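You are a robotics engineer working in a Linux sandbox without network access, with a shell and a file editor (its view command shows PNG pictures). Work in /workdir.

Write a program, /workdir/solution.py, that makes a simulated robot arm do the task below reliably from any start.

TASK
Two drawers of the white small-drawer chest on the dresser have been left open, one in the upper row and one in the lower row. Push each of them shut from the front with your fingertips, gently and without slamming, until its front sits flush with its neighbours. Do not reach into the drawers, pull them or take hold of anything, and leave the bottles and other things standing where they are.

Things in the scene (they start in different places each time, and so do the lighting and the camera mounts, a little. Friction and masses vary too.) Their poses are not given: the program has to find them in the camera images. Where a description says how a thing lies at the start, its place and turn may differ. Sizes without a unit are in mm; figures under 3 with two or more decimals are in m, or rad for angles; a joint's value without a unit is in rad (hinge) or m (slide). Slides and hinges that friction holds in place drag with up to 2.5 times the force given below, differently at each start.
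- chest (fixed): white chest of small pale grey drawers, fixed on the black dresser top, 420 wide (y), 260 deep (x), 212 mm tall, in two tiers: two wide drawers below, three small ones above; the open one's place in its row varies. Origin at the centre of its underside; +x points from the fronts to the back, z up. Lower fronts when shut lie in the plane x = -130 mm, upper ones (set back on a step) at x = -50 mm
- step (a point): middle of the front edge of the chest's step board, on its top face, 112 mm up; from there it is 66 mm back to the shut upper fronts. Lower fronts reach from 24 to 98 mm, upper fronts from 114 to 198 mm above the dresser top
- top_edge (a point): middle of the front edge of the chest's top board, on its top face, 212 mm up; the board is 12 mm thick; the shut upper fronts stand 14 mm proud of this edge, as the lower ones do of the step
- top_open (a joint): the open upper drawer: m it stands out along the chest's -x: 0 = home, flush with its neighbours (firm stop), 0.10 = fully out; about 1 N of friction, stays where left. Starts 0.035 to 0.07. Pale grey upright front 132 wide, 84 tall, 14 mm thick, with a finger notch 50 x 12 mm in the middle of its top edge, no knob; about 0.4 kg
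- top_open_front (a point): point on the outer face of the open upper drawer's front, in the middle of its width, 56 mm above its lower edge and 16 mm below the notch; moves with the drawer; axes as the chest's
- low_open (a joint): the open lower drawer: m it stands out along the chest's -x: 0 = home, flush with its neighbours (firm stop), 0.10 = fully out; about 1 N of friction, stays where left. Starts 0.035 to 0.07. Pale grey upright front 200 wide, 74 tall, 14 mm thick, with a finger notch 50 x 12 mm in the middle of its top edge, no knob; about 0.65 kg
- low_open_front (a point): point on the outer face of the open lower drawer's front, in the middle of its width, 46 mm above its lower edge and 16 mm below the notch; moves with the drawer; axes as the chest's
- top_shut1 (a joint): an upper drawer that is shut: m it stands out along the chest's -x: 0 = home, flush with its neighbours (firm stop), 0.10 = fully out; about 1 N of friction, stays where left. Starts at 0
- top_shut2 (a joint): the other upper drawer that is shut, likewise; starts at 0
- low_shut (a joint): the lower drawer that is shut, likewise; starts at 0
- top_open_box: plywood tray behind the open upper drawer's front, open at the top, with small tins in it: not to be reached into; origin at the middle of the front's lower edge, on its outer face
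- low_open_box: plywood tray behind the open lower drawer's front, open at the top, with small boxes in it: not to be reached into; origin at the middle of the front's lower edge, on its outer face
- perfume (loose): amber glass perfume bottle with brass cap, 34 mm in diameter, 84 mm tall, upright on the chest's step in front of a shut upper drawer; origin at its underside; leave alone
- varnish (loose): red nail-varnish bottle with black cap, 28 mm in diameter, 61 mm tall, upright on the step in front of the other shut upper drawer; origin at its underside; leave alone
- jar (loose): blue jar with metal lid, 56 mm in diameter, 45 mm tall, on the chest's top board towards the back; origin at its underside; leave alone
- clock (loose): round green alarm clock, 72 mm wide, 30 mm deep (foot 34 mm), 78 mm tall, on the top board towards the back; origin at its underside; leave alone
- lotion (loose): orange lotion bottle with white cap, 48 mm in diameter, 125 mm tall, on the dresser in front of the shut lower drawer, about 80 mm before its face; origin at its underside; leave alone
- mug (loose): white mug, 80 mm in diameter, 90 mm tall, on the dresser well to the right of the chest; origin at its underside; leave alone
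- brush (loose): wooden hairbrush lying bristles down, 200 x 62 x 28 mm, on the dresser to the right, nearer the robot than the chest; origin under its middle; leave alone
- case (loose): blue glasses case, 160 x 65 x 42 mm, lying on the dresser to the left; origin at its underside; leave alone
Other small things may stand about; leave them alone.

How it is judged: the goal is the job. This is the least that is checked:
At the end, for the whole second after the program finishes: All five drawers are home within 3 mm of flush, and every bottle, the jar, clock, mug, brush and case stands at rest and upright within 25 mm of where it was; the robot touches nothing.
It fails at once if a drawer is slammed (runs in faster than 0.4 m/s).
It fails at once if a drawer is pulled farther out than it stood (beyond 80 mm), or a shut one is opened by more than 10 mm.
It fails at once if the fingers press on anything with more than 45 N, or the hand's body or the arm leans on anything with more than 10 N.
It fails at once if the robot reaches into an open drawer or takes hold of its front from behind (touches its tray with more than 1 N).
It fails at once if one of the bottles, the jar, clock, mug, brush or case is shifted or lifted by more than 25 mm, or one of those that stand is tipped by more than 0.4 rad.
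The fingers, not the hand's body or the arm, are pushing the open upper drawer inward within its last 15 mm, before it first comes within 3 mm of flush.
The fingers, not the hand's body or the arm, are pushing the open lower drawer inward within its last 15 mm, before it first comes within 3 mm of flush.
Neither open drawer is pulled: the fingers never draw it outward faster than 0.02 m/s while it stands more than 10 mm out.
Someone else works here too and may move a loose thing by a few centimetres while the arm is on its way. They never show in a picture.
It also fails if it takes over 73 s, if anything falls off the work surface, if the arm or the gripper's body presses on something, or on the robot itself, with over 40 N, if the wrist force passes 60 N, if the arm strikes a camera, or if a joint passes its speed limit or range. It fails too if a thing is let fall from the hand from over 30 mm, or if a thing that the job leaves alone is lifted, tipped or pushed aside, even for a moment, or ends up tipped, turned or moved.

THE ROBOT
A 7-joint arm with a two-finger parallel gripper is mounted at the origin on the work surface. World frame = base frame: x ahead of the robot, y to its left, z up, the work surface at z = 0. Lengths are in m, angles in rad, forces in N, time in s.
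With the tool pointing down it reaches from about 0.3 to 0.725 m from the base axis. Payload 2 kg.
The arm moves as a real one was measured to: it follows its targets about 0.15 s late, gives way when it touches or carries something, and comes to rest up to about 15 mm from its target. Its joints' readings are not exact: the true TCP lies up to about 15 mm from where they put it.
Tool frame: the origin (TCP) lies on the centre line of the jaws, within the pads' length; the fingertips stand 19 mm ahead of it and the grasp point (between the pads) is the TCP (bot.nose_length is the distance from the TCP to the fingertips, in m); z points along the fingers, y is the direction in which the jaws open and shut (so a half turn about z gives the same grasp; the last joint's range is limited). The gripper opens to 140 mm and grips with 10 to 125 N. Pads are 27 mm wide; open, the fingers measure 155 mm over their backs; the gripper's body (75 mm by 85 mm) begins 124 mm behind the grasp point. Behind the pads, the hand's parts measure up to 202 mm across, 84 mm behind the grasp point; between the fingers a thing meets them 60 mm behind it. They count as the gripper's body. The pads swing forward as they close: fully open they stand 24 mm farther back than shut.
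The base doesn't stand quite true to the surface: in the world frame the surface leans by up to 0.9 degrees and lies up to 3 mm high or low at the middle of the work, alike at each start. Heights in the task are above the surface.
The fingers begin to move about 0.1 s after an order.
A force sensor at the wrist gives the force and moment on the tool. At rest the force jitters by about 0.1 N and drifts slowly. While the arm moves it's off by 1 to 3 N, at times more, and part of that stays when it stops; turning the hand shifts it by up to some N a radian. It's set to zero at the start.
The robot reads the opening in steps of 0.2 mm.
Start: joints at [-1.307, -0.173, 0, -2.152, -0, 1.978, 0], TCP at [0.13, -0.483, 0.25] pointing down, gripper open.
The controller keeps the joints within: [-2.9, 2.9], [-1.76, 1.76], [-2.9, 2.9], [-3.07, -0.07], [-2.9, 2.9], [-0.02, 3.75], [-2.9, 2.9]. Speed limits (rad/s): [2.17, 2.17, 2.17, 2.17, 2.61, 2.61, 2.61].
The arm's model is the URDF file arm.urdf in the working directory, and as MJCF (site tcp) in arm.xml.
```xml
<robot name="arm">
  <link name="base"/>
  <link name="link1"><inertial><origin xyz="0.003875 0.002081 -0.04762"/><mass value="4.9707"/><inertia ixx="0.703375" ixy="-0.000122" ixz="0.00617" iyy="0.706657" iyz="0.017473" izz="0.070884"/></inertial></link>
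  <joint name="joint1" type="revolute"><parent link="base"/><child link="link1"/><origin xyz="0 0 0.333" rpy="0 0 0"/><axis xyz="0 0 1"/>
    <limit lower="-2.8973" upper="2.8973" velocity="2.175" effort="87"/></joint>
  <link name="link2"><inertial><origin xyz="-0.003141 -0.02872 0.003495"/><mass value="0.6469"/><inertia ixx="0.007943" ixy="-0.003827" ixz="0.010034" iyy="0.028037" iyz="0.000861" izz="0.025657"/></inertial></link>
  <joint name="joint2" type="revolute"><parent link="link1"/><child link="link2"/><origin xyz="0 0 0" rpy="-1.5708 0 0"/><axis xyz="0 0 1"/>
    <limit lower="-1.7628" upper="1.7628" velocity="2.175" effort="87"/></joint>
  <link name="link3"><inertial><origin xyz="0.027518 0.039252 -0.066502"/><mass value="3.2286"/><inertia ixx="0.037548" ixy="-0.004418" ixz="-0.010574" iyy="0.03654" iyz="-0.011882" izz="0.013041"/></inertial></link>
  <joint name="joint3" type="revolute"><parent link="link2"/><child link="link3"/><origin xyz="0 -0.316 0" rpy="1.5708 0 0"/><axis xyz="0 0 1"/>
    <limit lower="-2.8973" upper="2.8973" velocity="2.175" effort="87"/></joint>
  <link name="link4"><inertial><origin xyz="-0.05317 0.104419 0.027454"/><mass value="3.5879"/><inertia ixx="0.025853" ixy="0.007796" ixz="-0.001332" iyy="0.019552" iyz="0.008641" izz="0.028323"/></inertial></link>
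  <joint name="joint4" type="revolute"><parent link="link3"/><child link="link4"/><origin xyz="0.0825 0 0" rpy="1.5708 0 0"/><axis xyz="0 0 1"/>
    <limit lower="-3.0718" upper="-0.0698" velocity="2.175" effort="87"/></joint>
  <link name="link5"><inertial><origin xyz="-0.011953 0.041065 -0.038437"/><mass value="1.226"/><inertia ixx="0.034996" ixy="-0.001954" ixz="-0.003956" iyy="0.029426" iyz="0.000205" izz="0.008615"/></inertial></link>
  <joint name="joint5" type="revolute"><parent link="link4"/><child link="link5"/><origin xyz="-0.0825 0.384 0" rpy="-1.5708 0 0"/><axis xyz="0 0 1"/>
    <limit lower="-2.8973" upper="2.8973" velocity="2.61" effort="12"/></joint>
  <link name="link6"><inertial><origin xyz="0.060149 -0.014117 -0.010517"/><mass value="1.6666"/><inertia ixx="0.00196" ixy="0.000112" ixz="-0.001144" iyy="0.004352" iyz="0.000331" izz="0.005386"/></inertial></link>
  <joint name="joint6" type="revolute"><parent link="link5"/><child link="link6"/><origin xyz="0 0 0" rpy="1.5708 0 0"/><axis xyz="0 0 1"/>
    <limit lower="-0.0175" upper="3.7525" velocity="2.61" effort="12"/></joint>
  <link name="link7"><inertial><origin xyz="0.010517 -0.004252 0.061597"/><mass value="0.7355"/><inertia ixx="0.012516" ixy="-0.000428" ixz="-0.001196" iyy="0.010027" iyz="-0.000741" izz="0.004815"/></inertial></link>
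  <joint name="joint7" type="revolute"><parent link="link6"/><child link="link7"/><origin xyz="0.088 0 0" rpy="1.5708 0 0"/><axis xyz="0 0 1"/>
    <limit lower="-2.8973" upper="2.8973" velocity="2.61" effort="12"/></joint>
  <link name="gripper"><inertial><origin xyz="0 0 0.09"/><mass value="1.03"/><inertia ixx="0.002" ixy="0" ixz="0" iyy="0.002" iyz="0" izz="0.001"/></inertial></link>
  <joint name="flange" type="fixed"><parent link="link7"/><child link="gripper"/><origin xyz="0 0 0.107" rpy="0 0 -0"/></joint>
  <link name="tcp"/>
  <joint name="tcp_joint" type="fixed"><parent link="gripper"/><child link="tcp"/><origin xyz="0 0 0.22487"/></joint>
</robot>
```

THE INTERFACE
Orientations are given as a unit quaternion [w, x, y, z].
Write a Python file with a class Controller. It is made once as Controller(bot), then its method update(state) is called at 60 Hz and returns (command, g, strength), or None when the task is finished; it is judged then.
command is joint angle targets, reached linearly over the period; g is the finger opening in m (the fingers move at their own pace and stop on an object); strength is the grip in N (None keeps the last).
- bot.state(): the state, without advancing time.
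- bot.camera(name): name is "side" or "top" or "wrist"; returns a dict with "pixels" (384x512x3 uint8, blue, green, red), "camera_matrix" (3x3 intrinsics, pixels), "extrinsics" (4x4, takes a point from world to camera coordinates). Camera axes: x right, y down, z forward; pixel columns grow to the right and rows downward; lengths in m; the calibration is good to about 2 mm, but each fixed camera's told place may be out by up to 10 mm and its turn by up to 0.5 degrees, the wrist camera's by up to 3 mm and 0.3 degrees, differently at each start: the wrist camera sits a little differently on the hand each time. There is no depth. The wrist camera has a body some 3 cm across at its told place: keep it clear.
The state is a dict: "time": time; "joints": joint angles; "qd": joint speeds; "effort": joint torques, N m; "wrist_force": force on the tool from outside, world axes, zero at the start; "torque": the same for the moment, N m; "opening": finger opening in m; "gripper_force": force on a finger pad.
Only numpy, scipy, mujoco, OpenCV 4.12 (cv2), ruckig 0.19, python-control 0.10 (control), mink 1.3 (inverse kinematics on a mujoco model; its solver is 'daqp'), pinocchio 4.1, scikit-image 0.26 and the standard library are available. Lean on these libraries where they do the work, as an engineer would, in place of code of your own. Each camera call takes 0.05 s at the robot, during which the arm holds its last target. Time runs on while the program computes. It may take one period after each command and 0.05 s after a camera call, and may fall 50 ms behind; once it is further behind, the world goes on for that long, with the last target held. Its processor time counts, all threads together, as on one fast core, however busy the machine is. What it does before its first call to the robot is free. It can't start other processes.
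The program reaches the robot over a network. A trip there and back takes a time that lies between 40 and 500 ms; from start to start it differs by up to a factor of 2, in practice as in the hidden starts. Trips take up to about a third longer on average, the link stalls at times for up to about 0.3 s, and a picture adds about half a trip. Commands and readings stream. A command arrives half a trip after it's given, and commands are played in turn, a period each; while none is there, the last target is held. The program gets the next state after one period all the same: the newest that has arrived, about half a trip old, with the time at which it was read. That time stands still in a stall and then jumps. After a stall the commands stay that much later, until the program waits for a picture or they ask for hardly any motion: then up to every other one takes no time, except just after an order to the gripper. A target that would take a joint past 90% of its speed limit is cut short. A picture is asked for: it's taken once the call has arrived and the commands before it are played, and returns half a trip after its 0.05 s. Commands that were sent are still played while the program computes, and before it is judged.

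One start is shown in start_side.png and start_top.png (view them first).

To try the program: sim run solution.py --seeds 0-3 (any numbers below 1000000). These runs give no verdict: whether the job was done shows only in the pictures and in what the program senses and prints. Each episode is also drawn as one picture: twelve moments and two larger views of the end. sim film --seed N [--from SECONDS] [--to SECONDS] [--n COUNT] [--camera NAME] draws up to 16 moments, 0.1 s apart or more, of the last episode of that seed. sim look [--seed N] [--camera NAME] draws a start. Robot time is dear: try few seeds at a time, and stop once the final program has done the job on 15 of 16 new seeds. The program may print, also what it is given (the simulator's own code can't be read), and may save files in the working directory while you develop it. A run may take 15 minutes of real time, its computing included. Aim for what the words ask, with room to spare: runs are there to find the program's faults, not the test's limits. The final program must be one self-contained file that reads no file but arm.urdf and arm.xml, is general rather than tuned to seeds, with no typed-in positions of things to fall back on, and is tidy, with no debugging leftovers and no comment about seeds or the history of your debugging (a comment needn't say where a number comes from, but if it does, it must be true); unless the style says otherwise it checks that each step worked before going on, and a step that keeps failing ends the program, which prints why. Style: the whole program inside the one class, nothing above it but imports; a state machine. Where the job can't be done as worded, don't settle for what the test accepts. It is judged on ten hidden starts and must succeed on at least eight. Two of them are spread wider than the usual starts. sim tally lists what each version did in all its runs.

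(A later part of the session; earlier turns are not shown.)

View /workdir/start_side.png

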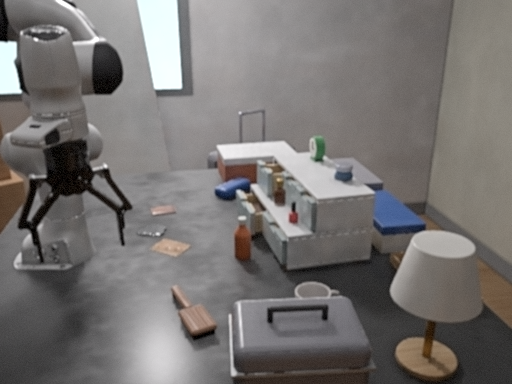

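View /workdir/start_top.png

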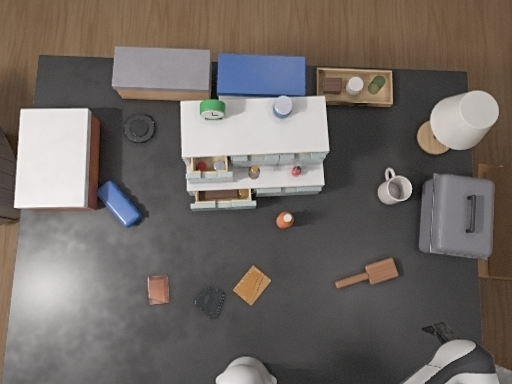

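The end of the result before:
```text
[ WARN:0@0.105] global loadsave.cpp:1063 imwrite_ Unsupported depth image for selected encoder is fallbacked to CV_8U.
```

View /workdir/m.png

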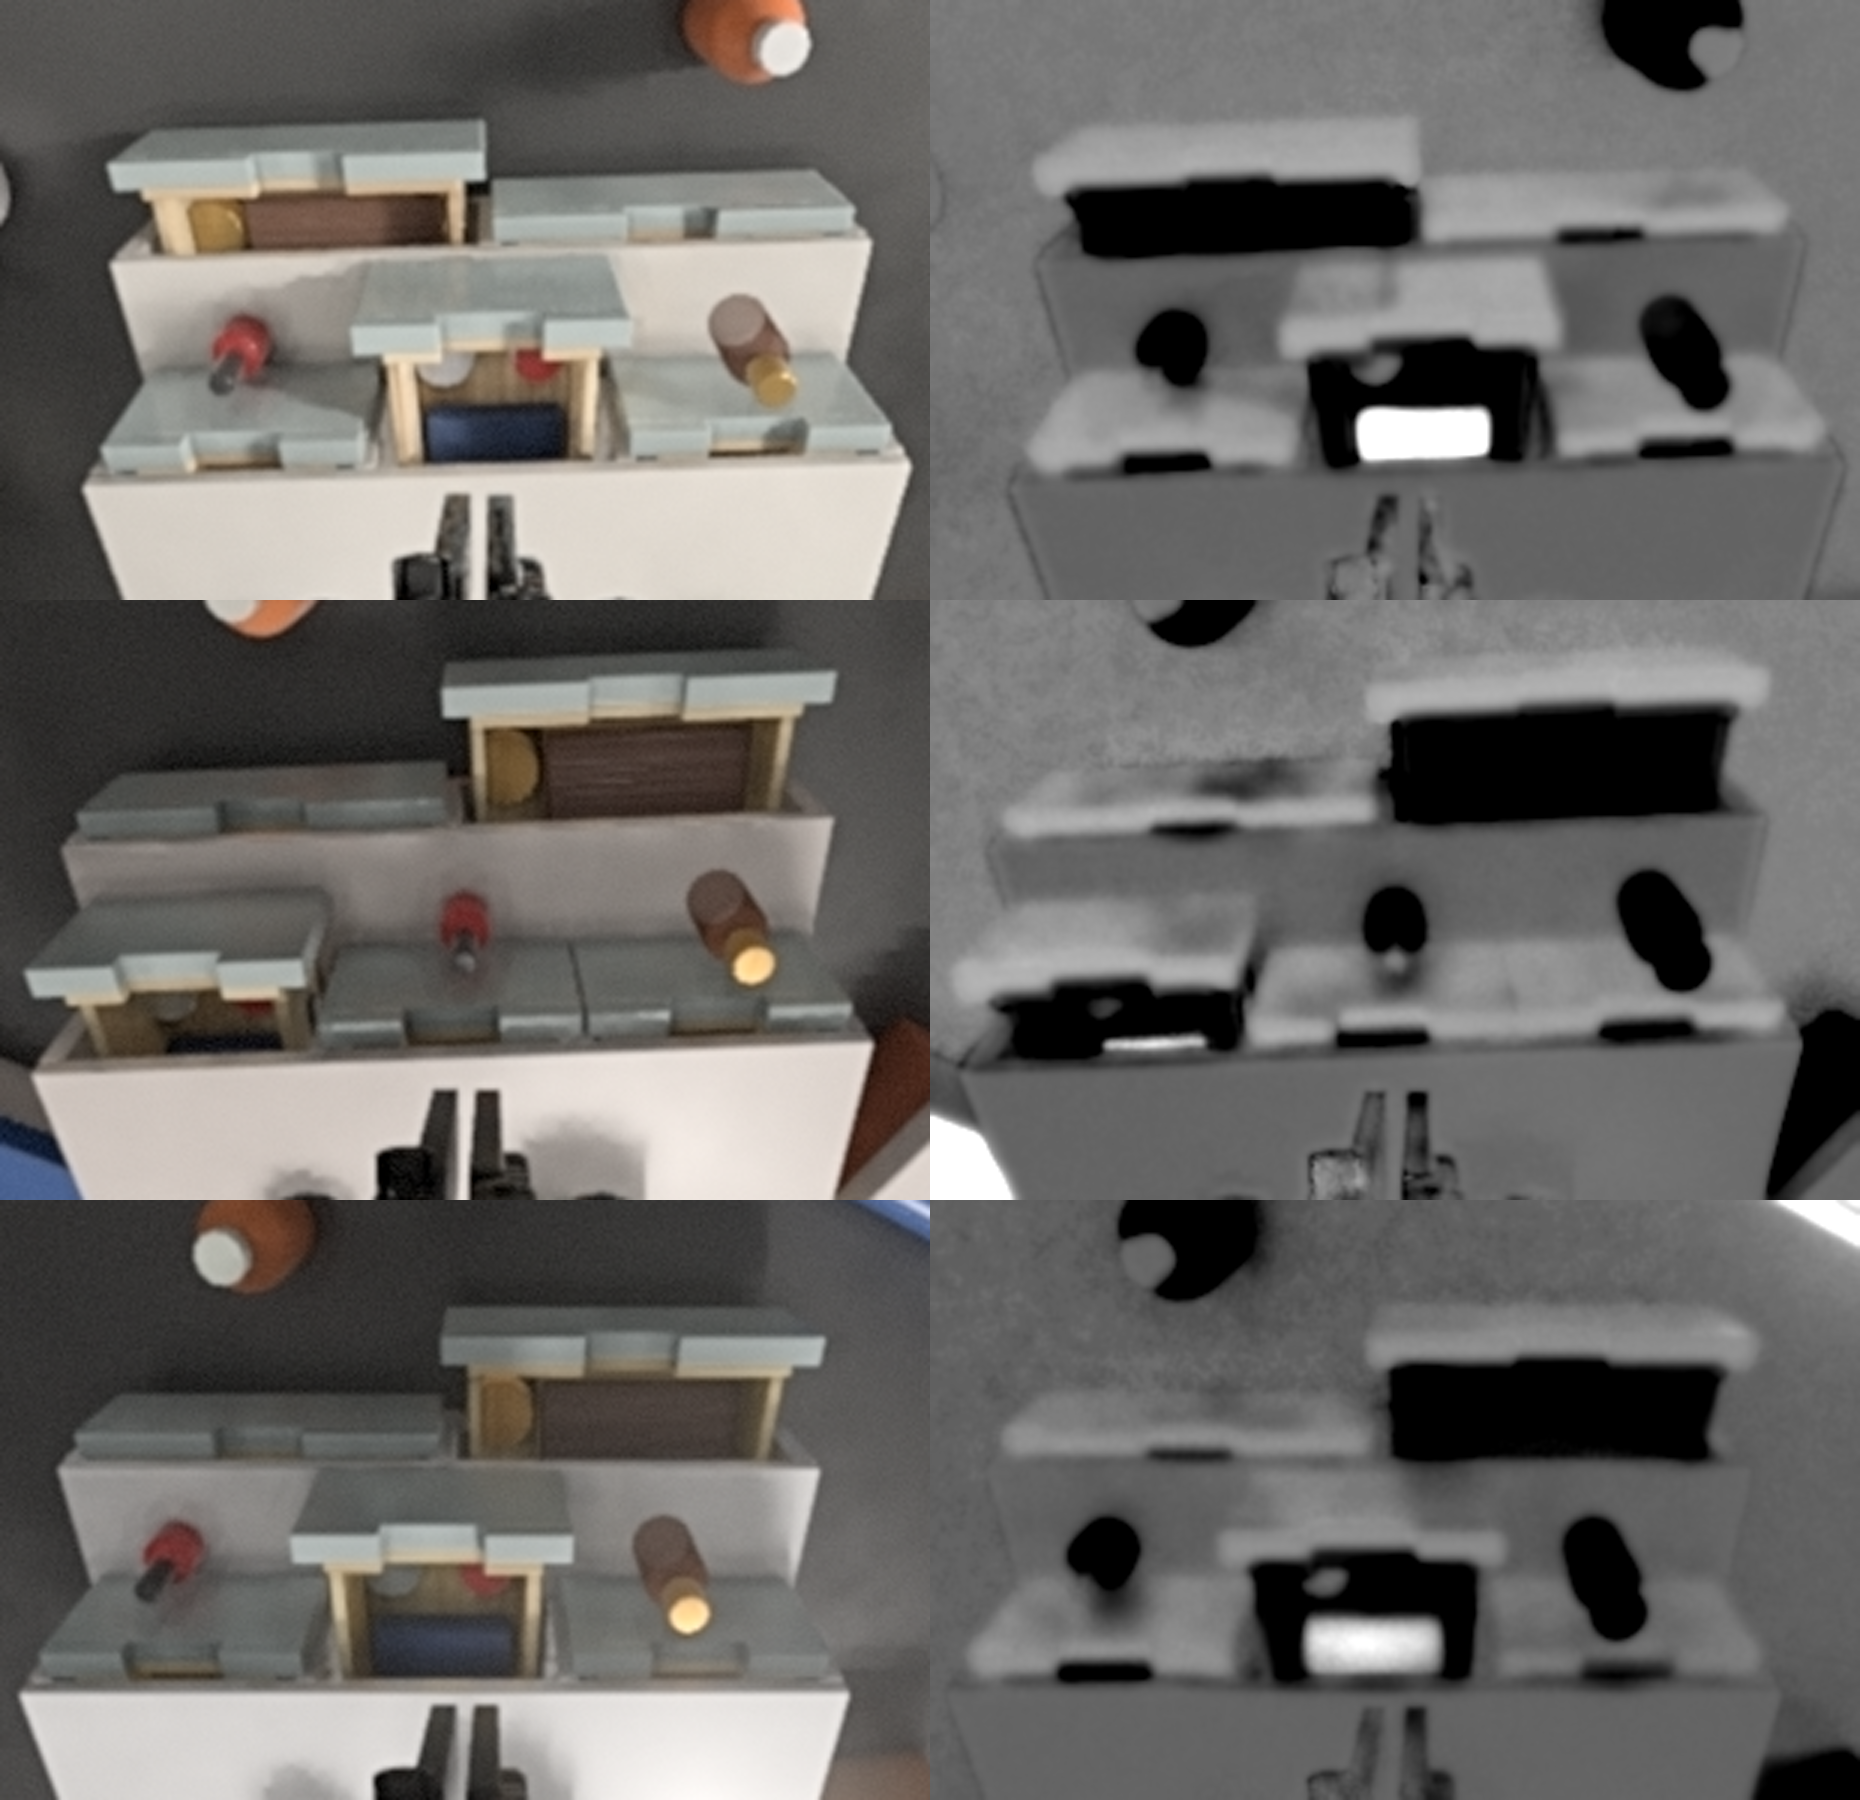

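```bash
cd /workdir; cat > vis.py <<'E'
import cv2
import numpy as np
from scipy.ndimage import map_coordinates
from scipy.optimize import least_squares
from scipy.spatial.transform import Rotation

class V:
    HALF_WIDTH = 0.210
    BACK = 0.130
    BOARDS = ((-0.036, 0.212), (-0.116, 0.112))
    FRONT_THICKNESS = 0.014
    NOTCH = (0.025, 0.012)
    DRAWERS = ((-0.050, 0.136, 0.066, 0.114, 0.198),
               (-0.050, 0.0, 0.066, 0.114, 0.198),
               (-0.050, -0.136, 0.066, 0.114, 0.198),
               (-0.130, 0.102, 0.100, 0.024, 0.098),
               (-0.130, -0.102, 0.100, 0.024, 0.098))

    @staticmethod
    def frame(position, rotvec):
        pose = np.eye(4)
        pose[:3, :3] = Rotation.from_rotvec(rotvec).as_matrix()
        pose[:3, 3] = position
        return pose

    @staticmethod
    def project(picture, pose, points):
        matrix = picture["camera_matrix"] @ (picture["extrinsics"] @ pose)[:3]
        pixels = points @ matrix[:, :3].T + matrix[:, 3]
        return pixels[..., :2] / pixels[..., 2:]

    @staticmethod
    def sample(image, pixels):
        flat = pixels.reshape(-1, pixels.shape[-2], 2).astype(np.float32)
        values = cv2.remap(image, flat, None, cv2.INTER_LINEAR, borderMode=cv2.BORDER_REPLICATE)
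        return values.reshape(pixels.shape[:-1] + image.shape[2:])

    def outline(self):
        """Points along the chest's edges, their directions and the drawer each moves with (-1: none)."""
        edges = []
        w = self.HALF_WIDTH
        for (x, z), rear in zip(self.BOARDS, (0.09, -0.05)):
            edges.append((-1, (x, -w, z), (x, w, z)))
            edges += [(-1, (x, y, z), (rear, y, z)) for y in (-w, w)]
        for k, (x, y, half, low, high) in enumerate(self.DRAWERS):
            inner, notch = x + self.FRONT_THICKNESS, self.NOTCH[0]
            edges.append((k, (x, y - half, low), (x, y + half, low)))
            for s in (-1, 1):
                end = y + s * half
                edges.append((k, (x, end, low), (x, end, high)))
                edges += [(k, (d, y + s * notch, high), (d, end, high)) for d in (x, inner)]
            edges += [(k, (d, y - notch, high - self.NOTCH[1]), (d, y + notch, high - self.NOTCH[1])) for d in (x, inner)]
        points, directions, owners = [], [], []
        for owner, a, b in edges:
            a, b = np.array(a), np.array(b)
            length = np.linalg.norm(b - a)
            n = int(length / 0.008)
            points += [a + (b - a) * (i + 1) / (n + 1) for i in range(n)]
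            directions += [(b - a) / length] * n
            owners += [owner] * n
        return np.array(points), np.array(directions), np.array(owners)

    def placed(self, openings):
        points = self.points.copy()
        points[:, 0] -= np.append(openings, 0.0)[self.owners]
        return points

    def visible(self, picture, pose, openings):
        eye = np.linalg.inv(picture["extrinsics"] @ pose)[:3, 3]
        w = self.HALF_WIDTH
        boxes = [((x, -w, 0), (self.BACK, w, z)) for x, z in self.BOARDS]
        boxes += [((x - o, y - half, low), (x + self.FRONT_THICKNESS, y + half, high - self.NOTCH[1] - 0.002))
                  for (x, y, half, low, high), o in zip(self.DRAWERS, openings)]
        boxes += [((x - o, y + min(s*half, s*.025), low), (x -o + self.FRONT_THICKNESS, y + max(s*half, s*.025), high))
                  for (x, y, half, low, high), o in zip(self.DRAWERS, openings) for s in (-1,1)]
        rays = self.placed(openings) - eye
        t = (np.array(boxes)[:, :, None] - eye) / rays
        enter, leave = t.min(1).max(-1), t.max(1).min(-1)
        return ~((enter < leave - 0.003) & (enter < 0.995)).any(0)

    def normals(self, picture, pose, points):
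        pixels = self.project(picture, pose, points)
        along = self.project(picture, pose, points + 0.001 * self.directions) - pixels
        along /= np.linalg.norm(along, axis=-1, keepdims=True)
        return pixels, along[..., ::-1] * (1, -1)

    def contrast(self, image, pixels, normals):
        step = self.sample(image, pixels + 0.7*normals) - self.sample(image, pixels - 0.7*normals)
        return np.linalg.norm(step, axis=-1)

    def fit(self, picture, guess, dbg=False):
        self.points, self.directions, self.owners = self.outline()
        image = cv2.GaussianBlur(np.sqrt(picture["pixels"].astype(np.float32)), (0, 0), 0.6)
        fixed = self.owners < 0
        g = np.arange(-28, 29)
        shifts = np.stack(np.meshgrid(g, g), -1).reshape(-1, 1, 2)
        best = []
        for yaw in np.radians(np.arange(-3, 3.1, 1)):
            for dz in (-0.02, -0.01, 0, 0.01, 0.02):
                pose = guess @ self.frame((0, 0, dz), (0, 0, yaw))
                pixels, normals = self.normals(picture, pose, self.points)
                score = np.tanh(self.contrast(image, pixels[fixed] + shifts, normals[fixed]) / 3).mean(1)
                best.append((score.max(), pose, pixels[fixed] + shifts[score.argmax()], shifts[score.argmax()], yaw, dz))
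        s, pose, target, *r = max(best, key=lambda b: b[0])
        if dbg: print('lock', s, r)
        sol = least_squares(lambda p: (self.project(picture, pose @ self.frame(p, (0, 0, 0)), self.points[fixed]) - target).ravel(), np.zeros(3))
        pose = pose @ self.frame(sol.x, (0, 0, 0))
        openings = np.zeros(5)
        pose, _, _ = self.refine(picture, image, pose, openings, fixed, guess, (3,2))
        trial = np.arange(-0.002, 0.09, 0.001)
        pts = np.stack([self.placed(np.full(5, o)) for o in trial])
        score = np.tanh(self.contrast(image, *self.normals(picture, pose, pts)) / 1.5)
        self.curves = [score[:, self.owners == k].mean(1) for k in range(5)]
        openings = np.array([trial[c.argmax()] for c in self.curves])
        if dbg: print(openings, [(round(float(c.max()),2), round(float(c[np.abs(trial-o)>0.005].max()),2)) for c,o in zip(self.curves,openings)])
        return self.refine(picture, image, pose, openings, np.ones(len(fixed), bool), guess, (2,1.5,1.5))

    def refine(self, picture, image, pose, openings, use, guess, reaches):
        for reach in reaches:
            pixels, normals = self.normals(picture, pose, self.placed(openings))
            offsets = np.arange(-reach, reach + 0.01, 0.125)
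            along = normals[:, ::-1] * (1, -1)
            profile = sum(self.contrast(image, pixels + offsets[:, None, None] * normals + a * along, normals) for a in (-1.5, 0, 1.5)) / 3
            peak = profile.argmax(0)
            seen = use & self.visible(picture, pose, openings)
            good = seen & (peak > 0) & (peak < len(offsets) - 1) & (profile.max(0) > 0.4)
            target = pixels + offsets[peak, None] * normals
            def residual(p):
                moved = pose @ self.frame(p[:3], p[3:6])
                miss = ((self.project(picture, moved, self.placed(openings + p[6:])) - target) * normals).sum(1)
                return np.concatenate([miss[good], 30 * moved[2, :2], 10 * p[6:]])
            p = least_squares(residual, np.zeros(11), loss="cauchy", f_scale=0.5, x_scale=0.01).x
            self.dbg = (target, good, residual(p)[:good.sum()])
            pose, openings = pose @ self.frame(p[:3], p[3:6]), openings + p[6:]
        return pose, openings, good.sum() / seen.sum()
E
cat > v3.py <<'E'
import pickle,glob,cv2,numpy as np,time
from vis import *
np.set_printoptions(precision=4,suppress=True,linewidth=150)
rows=[];v=V()
for f in sorted(glob.glob('data/p1*')):
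    P,L=pickle.load(open(f,'rb'));x,y,a=P[0]['coarse'];g=v.frame((x,y,0),(0,0,a));r=[]
    for p in P[1:3]:
        pic=p['wrist'];t=time.time();pose,o,q=v.fit(pic,g,True);print(time.time()-t,(np.linalg.inv(g)@pose)[:3,3],np.degrees(Rotation.from_matrix((np.linalg.inv(g)@pose)[:3,:3]).as_rotvec()),o*1000,q,np.median(np.abs(v.dbg[2])))
        im=cv2.resize(pic['pixels'],None,fx=3,fy=3,interpolation=cv2.INTER_CUBIC)
        for u,gd in zip(v.project(pic,pose,v.placed(o)),v.dbg[1]): cv2.circle(im,tuple(((u+.5)*3-.5).round().astype(int)),1,(0,255,0) if gd else (0,0,255),-1)
        r.append(im[130:750,250:1230])
    rows.append(np.hstack(r))
cv2.imwrite('m.png',np.vstack(rows))
E
python v3.py
```

View /workdir/m.png

```text
lock 0.61908776 [array([[-3,  6]]), np.float64(0.017453292519943295), 0]
[ 0.    -0.002  0.    -0.001  0.033] [(0.56, 0.34), (0.53, 0.53), (0.58, 0.41), (0.74, 0.35), (0.76, 0.58)]
0.9482755661010742 [ 0.0123 -0.006   0.0038] [-1.3926 -0.8658  0.2861] [-0.2356 -1.5129 -0.2561 -0.42   34.5185] 0.8022388059701493 0.214190486274968
lock 0.5338911 [array([[-1,  4]]), np.float64(0.017453292519943295), 0]
[-0.002  0.057  0.066 -0.002  0.028] [(0.57, 0.41), (0.45, 0.41), (0.35, 0.33), (0.38, 0.36), (0.73, 0.37)]
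0.9683775901794434 [ 0.0049 -0.0013  0.0034] [ 0.1674 -0.5247  1.0748] [-3.7859 57.1247 66.9183 -2.65   28.2477] 0.6211180124223602 0.2783168923985887
lock 0.6858072 [array([[-16,  -3]]), np.float64(0.03490658503988659), 0.01]
[-0.001  0.001 -0.002  0.05  -0.002] [(0.45, 0.36), (0.48, 0.38), (0.55, 0.5), (0.65, 0.56), (0.6, 0.32)]
1.0044095516204834 [-0.0005 -0.0264  0.0036] [-1.2701 -0.2321  1.0717] [ 0.1394  0.4547 -0.3451 54.7315 -0.7695] 0.783203125 0.22244747144704768
lock 0.5638502 [array([[-14,  -5]]), np.float64(0.05235987755982989), 0.01]
[-0.002 -0.001  0.037  0.045 -0.002] [(0.61, 0.42), (0.43, 0.32), (0.42, 0.41), (0.48, 0.4), (0.29, 0.24)]
0.9630966186523438 [-0.0099 -0.0232  0.0056] [-0.1255  1.1572  2.8033] [-1.5088 -0.4612 36.8013 45.4791 -4.5632] 0.5612648221343873 0.24471178194748922
lock 0.616645 [array([[-14,  13]]), np.float64(0.017453292519943295), 0]
[ 0.066  0.067 -0.001  0.045  0.031] [(0.37, 0.29), (0.53, 0.41), (0.35, 0.29), (0.6, 0.55), (0.28, 0.28)]
1.0010883808135986 [ 0.0235 -0.0237  0.0097] [-0.8053 -1.231   0.2484] [70.5664 65.8905  0.1599 51.0512 35.0742] 0.6329365079365079 0.1697304793115962
lock 0.5078164 [array([[-12,  12]]), np.float64(0.03490658503988659), 0]
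[-0.002  0.066  0.067  0.04  -0.002] [(0.37, 0.36), (0.41, 0.39), (0.31, 0.29), (0.47, 0.31), (0.24, 0.22)]
0.8917701244354248 [ 0.0115 -0.0175  0.0113] [0.5103 0.4887 2.212 ] [-1.0334 66.0776 66.8488 42.0725 -3.4314] 0.5522088353413654 0.26090546544245535
```

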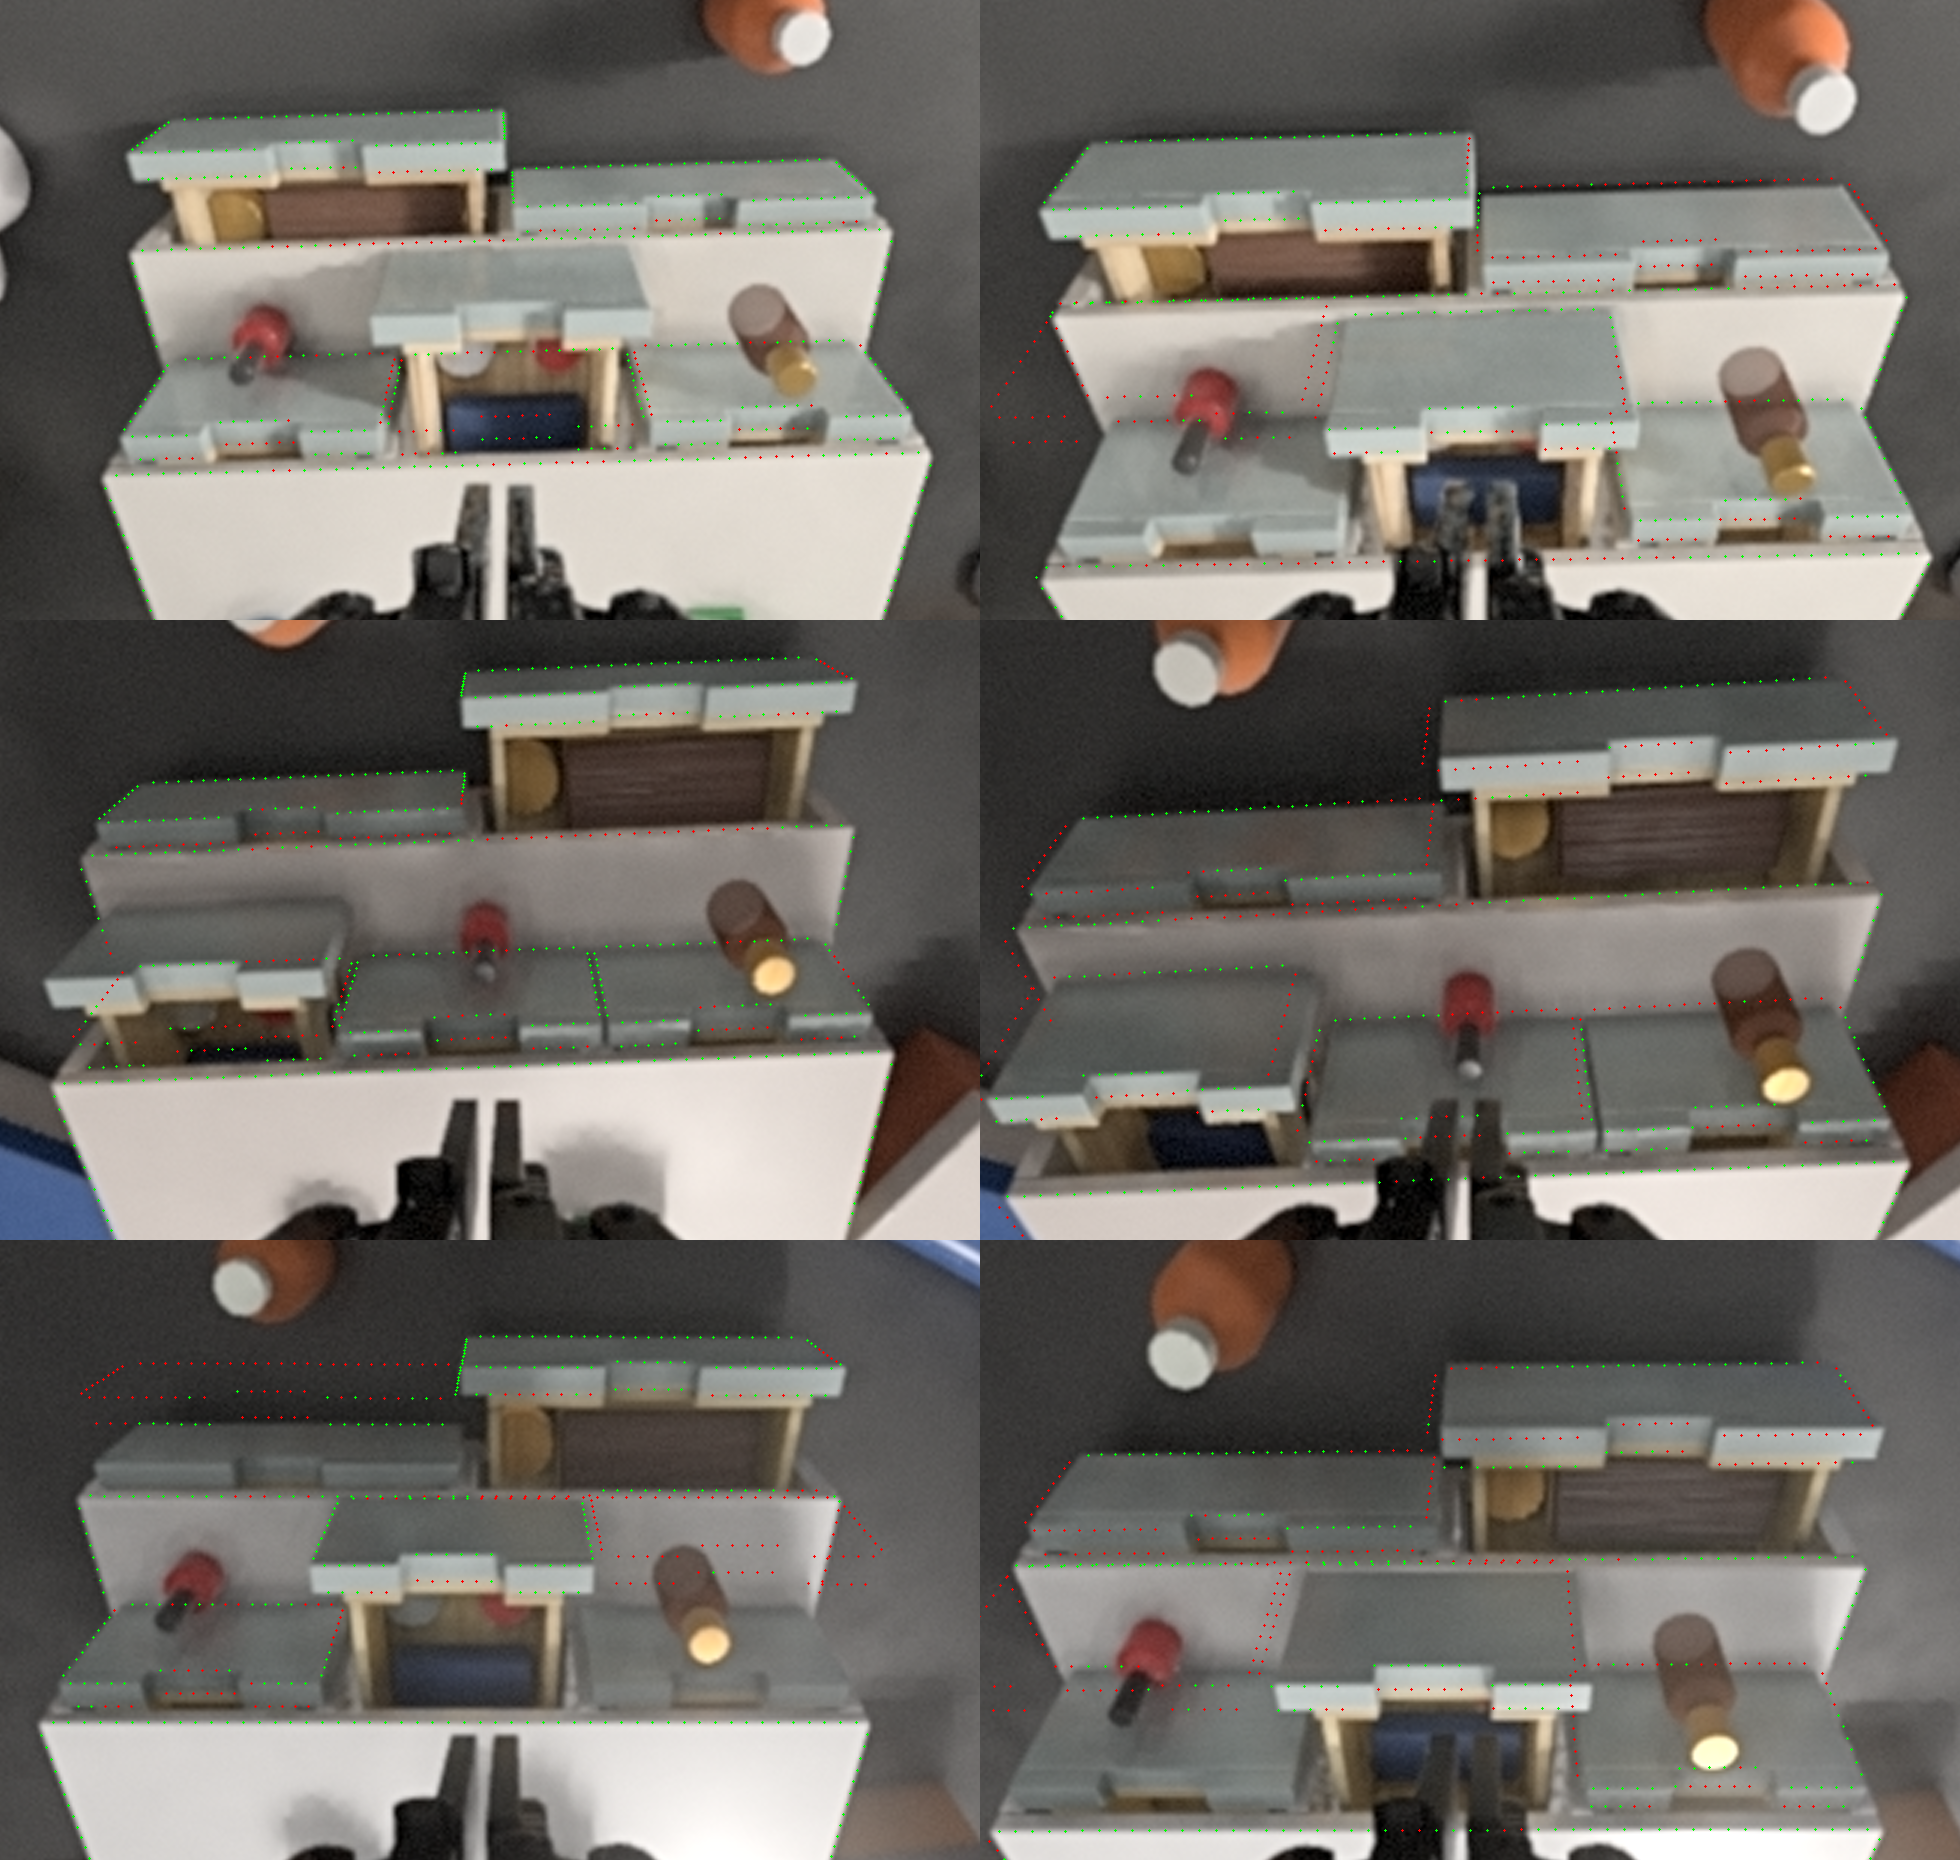

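```bash
cd /workdir; cat > vis.py <<'E'
import cv2
import numpy as np
from scipy.optimize import least_squares
from scipy.spatial.transform import Rotation

class V:
    HALF_WIDTH = 0.210
    BACK = 0.130
    BOARDS = ((-0.036, 0.212), (-0.116, 0.112))
    BOARD_THICKNESS = 0.012
    FRONT_THICKNESS = 0.014
    NOTCH = (0.025, 0.012)
    DRAWERS = ((-0.050, 0.136, 0.066, 0.114, 0.198),
               (-0.050, 0.0, 0.066, 0.114, 0.198),
               (-0.050, -0.136, 0.066, 0.114, 0.198),
               (-0.130, 0.102, 0.100, 0.024, 0.098),
               (-0.130, -0.102, 0.100, 0.024, 0.098))
    BRIGHT, WARM = 0, 1

    def __init__(self):
        self.points, self.directions, self.owners, self.cues = self.outline()

    @staticmethod
    def frame(position, rotvec):
        pose = np.eye(4)
        pose[:3, :3] = Rotation.from_rotvec(rotvec).as_matrix()
        pose[:3, 3] = position
        return pose

    @staticmethod
    def project(picture, pose, points):
        matrix = picture["camera_matrix"] @ (picture["extrinsics"] @ pose)[:3]
        pixels = points @ matrix[:, :3].T + matrix[:, 3]
        return pixels[..., :2] / pixels[..., 2:]

    @staticmethod
    def sample(image, pixels):
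        flat = pixels.reshape(-1, pixels.shape[-2], 2).astype(np.float32)
        values = cv2.remap(image, flat, None, cv2.INTER_LINEAR, borderMode=cv2.BORDER_REPLICATE)
        return values.reshape(pixels.shape[:-1] + image.shape[2:])

    def outline(self):
        """Seen from above, the brighter (or warmer) side of an edge is on the right going from a to b."""
        edges = []
        w = self.HALF_WIDTH
        B, W = self.BRIGHT, self.WARM
        for (x, z), rear in zip(self.BOARDS, (0.09, -0.05)):
            edges += [(-1, B, (x, -w, h), (x, w, h)) for h in (z, z - self.BOARD_THICKNESS)]
            edges += [(-1, B, (x, w, z), (rear, w, z)), (-1, B, (rear, -w, z), (x, -w, z))]
        notch, depth = self.NOTCH
        for k, (x, y, half, low, high) in enumerate(self.DRAWERS):
            inner, left, right = x + self.FRONT_THICKNESS, y + half, y - half
            if low < self.BOARDS[1][1]:
                edges += [(k, B, (x, right, low), (x, left, low)),
                          (k, B, (x, left, low), (x, left, high)), (k, B, (x, right, high), (x, right, low))]
            else:
                edges += [(k, B, (x, left, low), (x, right, low))]
            for a, b, z in ((right, y - notch, high), (y - notch, y + notch, high - depth), (y + notch, left, high)):
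                edges += [(k, B, (x, a, z), (x, b, z)), (k, W, (inner, a, z), (inner, b, z))]
        rows = []
        for owner, cue, a, b in edges:
            a, b = np.array(a), np.array(b)
            length = np.linalg.norm(b - a)
            rows += [(p, (b - a) / length, owner, cue) for p in np.linspace(a, b, int(length / 0.007) + 2)[1:-1]]
        return [np.array(column) for column in zip(*rows)]

    def placed(self, openings):
        points = self.points.copy()
        points[:, 0] -= np.append(openings, 0.0)[self.owners]
        return points

    def normals(self, picture, pose, points):
        pixels = self.project(picture, pose, points)
        along = self.project(picture, pose, points + 0.001 * self.directions) - pixels
        along /= np.linalg.norm(along, axis=-1, keepdims=True)
        return pixels, along[..., ::-1] * (-1, 1)

    def contrast(self, image, pixels, normals):
        step = self.sample(image, pixels + 0.7*normals) - self.sample(image, pixels - 0.7*normals)
        return np.where(self.cues == self.BRIGHT, step[..., 0], step[..., 1])

    def fit(self, picture, guess, dbg=False):
        root = cv2.GaussianBlur(np.sqrt(picture["pixels"].astype(np.float32)), (0, 0), 0.6)
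        image = np.dstack([root.mean(2), 2 * (root[..., 2] - root[..., 0])])
        soft = cv2.GaussianBlur(image, (0, 0), 0.8)
        slope = np.stack([cv2.Sobel(soft, -1, 1, 0), cv2.Sobel(soft, -1, 0, 1)], -1) / 8
        slope /= np.linalg.norm(slope, axis=-1, keepdims=True) + 0.3
        r = 30
        slope = np.pad(slope, ((r, r), (r, r), (0, 0), (0, 0))).transpose(2, 3, 0, 1)
        windows = np.lib.stride_tricks.sliding_window_view(slope, (2*r+1, 2*r+1), axis=(2, 3))
        best = []
        for yaw in np.radians(np.arange(-3.5, 3.6, 1)):
            for dz in np.arange(-0.021, 0.022, 0.007):
                pose = guess @ self.frame((0, 0, dz), (0, 0, yaw))
                pixels, normals = self.normals(picture, pose, self.points)
                u, v = np.clip(pixels.round().astype(int), 0, (511, 383)).T
                score = np.tensordot(normals.astype(np.float32), windows[self.cues, :, v, u], 2) / len(u)
                shift = np.array(np.unravel_index(score.argmax(), score.shape))[::-1] - r
                best.append((score.max(), pose, pixels + shift, shift, round(np.degrees(yaw),1), round(dz,3)))
        s, pose, target, *r = max(best, key=lambda b: b[0])
        if dbg: print('lock', s, r)
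        sol = least_squares(lambda p: (self.project(picture, pose @ self.frame(p, (0, 0, 0)), self.points) - target).ravel(), np.zeros(3))
        pose = pose @ self.frame(sol.x, (0, 0, 0))
        trial = np.arange(-0.004, 0.09, 0.001)
        pts = np.stack([self.placed(np.full(5, o)) for o in trial])
        pixels, normals = self.normals(picture, pose, pts)
        board = self.project(picture, pose, np.array([(-0.015, y, 0.212) for y in np.linspace(-0.19, 0.19, 30)]))
        log = np.log(root ** 2 + 15); tint = log[..., 2] - log[..., 0]
        tint = np.abs(self.sample(tint, pixels) - np.median(self.sample(tint, board)) + 0.05)
        tray = np.cumsum(np.clip((tint - 0.17) / 0.05, -1, 1), 0)
        edge = np.tanh(self.contrast(image, pixels, normals) / 1.0)
        openings = np.zeros(5)
        for k in range(5):
            mine = self.owners == k
            c = tray[:, mine & (self.cues == self.WARM)].mean(1)
            rough = trial[c.argmax()]
            e = np.where(np.abs(trial - rough) < 0.007, edge[:, mine].mean(1), -1)
            openings[k] = trial[e.argmax()]
            if dbg: print('  ', k, round(rough,3), round(c.max(),1), round(openings[k],3), e.max().round(2), trial[edge[:, mine].mean(1).argmax()].round(3))
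        return self.refine(picture, image, pose, openings, (2.5,2,1.5))

    def refine(self, picture, image, pose, openings, reaches):
        for reach in reaches:
            pixels, normals = self.normals(picture, pose, self.placed(openings))
            offsets = np.arange(-reach, reach + 0.01, 0.125)
            along = normals[:, ::-1] * (1, -1)
            profile = sum(self.contrast(image, pixels + offsets[:, None, None] * normals + a * along, normals) for a in (-1.5, 0, 1.5)) / 3
            peak = profile.argmax(0)
            good = (peak > 0) & (peak < len(offsets) - 1) & (profile.max(0) > 0.4)
            target = pixels + offsets[peak, None] * normals
            def residual(p):
                moved = pose @ self.frame(p[:3], p[3:6])
                miss = ((self.project(picture, moved, self.placed(openings + p[6:])) - target) * normals).sum(1)
                return np.concatenate([miss[good], 30 * moved[2, :2], 10 * p[6:]])
            p = least_squares(residual, np.zeros(11), loss="cauchy", f_scale=0.5, x_scale=0.01).x
            self.dbg = (target, good, residual(p)[:good.sum()])
            pose, openings = pose @ self.frame(p[:3], p[3:6]), openings + p[6:]
        return pose, openings, good.mean()
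E
python v3.py
```

View /workdir/m.png

```text
lock 0.36628538 [array([-3,  7]), np.float64(0.5), np.float64(-0.0)]
   0 -0.004 -0.2 0.002 0.41 0.003
   1 0.061 25.7 0.064 0.63 0.064
   2 -0.004 -0.2 0.001 0.49 0.001
   3 -0.004 -0.6 0.0 0.71 0.0
   4 0.032 29.6 0.034 0.79 0.034
1.1866655349731445 [ 0.0132 -0.0057  0.0039] [-1.1192 -1.0108  0.4404] [ 0.3694 62.9227  0.3869  0.214  35.4188] 0.8119266055045872 0.15444317930021778
lock 0.3450604 [array([-1,  9]), np.float64(0.5), np.float64(-0.007)]
   0 -0.004 -0.3 0.002 0.47 0.003
   1 0.059 10.6 0.064 0.65 0.064
   2 -0.004 -1.0 -0.003 0.51 -0.003
   3 -0.004 -0.5 0.0 0.74 0.0
   4 0.031 30.6 0.033 0.77 0.033
1.04878830909729 [ 0.0124 -0.0021  0.0033] [-1.4554 -0.8876  0.3502] [-0.2815 62.9643  0.1239 -0.0142 35.0707] 0.8226299694189603 0.23635039551494913
lock 0.39105004 [array([-15,   1]), np.float64(1.5), np.float64(-0.0)]
   0 -0.004 -0.2 0.002 0.42 0.002
   1 -0.004 -0.2 0.002 0.38 0.002
   2 0.033 17.3 0.038 0.65 0.038
   3 0.053 41.7 0.055 0.8 0.055
   4 -0.004 -0.6 0.001 0.64 0.001
1.0137012004852295 [ 0.0006 -0.0264  0.0036] [-1.3996 -0.4315  0.9593] [ 0.4219  0.5178 36.8179 55.7012 -0.0826] 0.7629969418960245 0.16839853520741888
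lock 0.35008276 [array([-14,   1]), np.float64(2.5), np.float64(-0.0)]
   0 -0.004 -0.5 0.0 0.54 0.0
   1 -0.004 -0.8 0.001 0.41 0.001
   2 0.031 16.7 0.037 0.61 0.038
   3 0.051 38.4 0.054 0.65 0.054
   4 -0.004 -0.5 0.001 0.6 0.001
1.0256426334381104 [ 0.0031 -0.0223  0.0024] [-1.35   -0.7958  1.1273] [ 0.4044  0.4164 36.5204 56.5546  0.8718] 0.7798165137614679 0.16850451523602678
lock 0.35903993 [array([-13,  14]), np.float64(0.5), np.float64(-0.0)]
   0 -0.004 -0.5 0.002 0.23 0.003
   1 0.067 7.0 0.067 0.59 0.067
   2 -0.004 -0.2 0.002 0.32 0.003
   3 0.05 28.8 0.05 0.69 0.05
   4 -0.004 -0.8 -0.001 0.53 -0.001
1.0821516513824463 [ 0.0252 -0.0237  0.0098] [-0.6791 -1.5747  0.3775] [ 0.9725 66.242   0.8905 52.0304  0.7278] 0.7064220183486238 0.12479529208608442
lock 0.3194862 [array([-11,  16]), np.float64(1.5), np.float64(-0.007)]
   0 -0.004 -0.7 0.0 0.28 0.0
   1 0.066 5.7 0.066 0.53 0.066
   2 -0.004 -0.3 0.002 0.36 0.003
   3 0.049 16.5 0.05 0.63 0.05
   4 -0.004 -0.5 0.0 0.51 0.0
1.1062140464782715 [ 0.0221 -0.0179  0.0104] [-0.6259 -1.5787  0.5826] [-0.0742 65.3415  1.4988 51.6724  0.5989] 0.7431192660550459 0.22006993350341686
```

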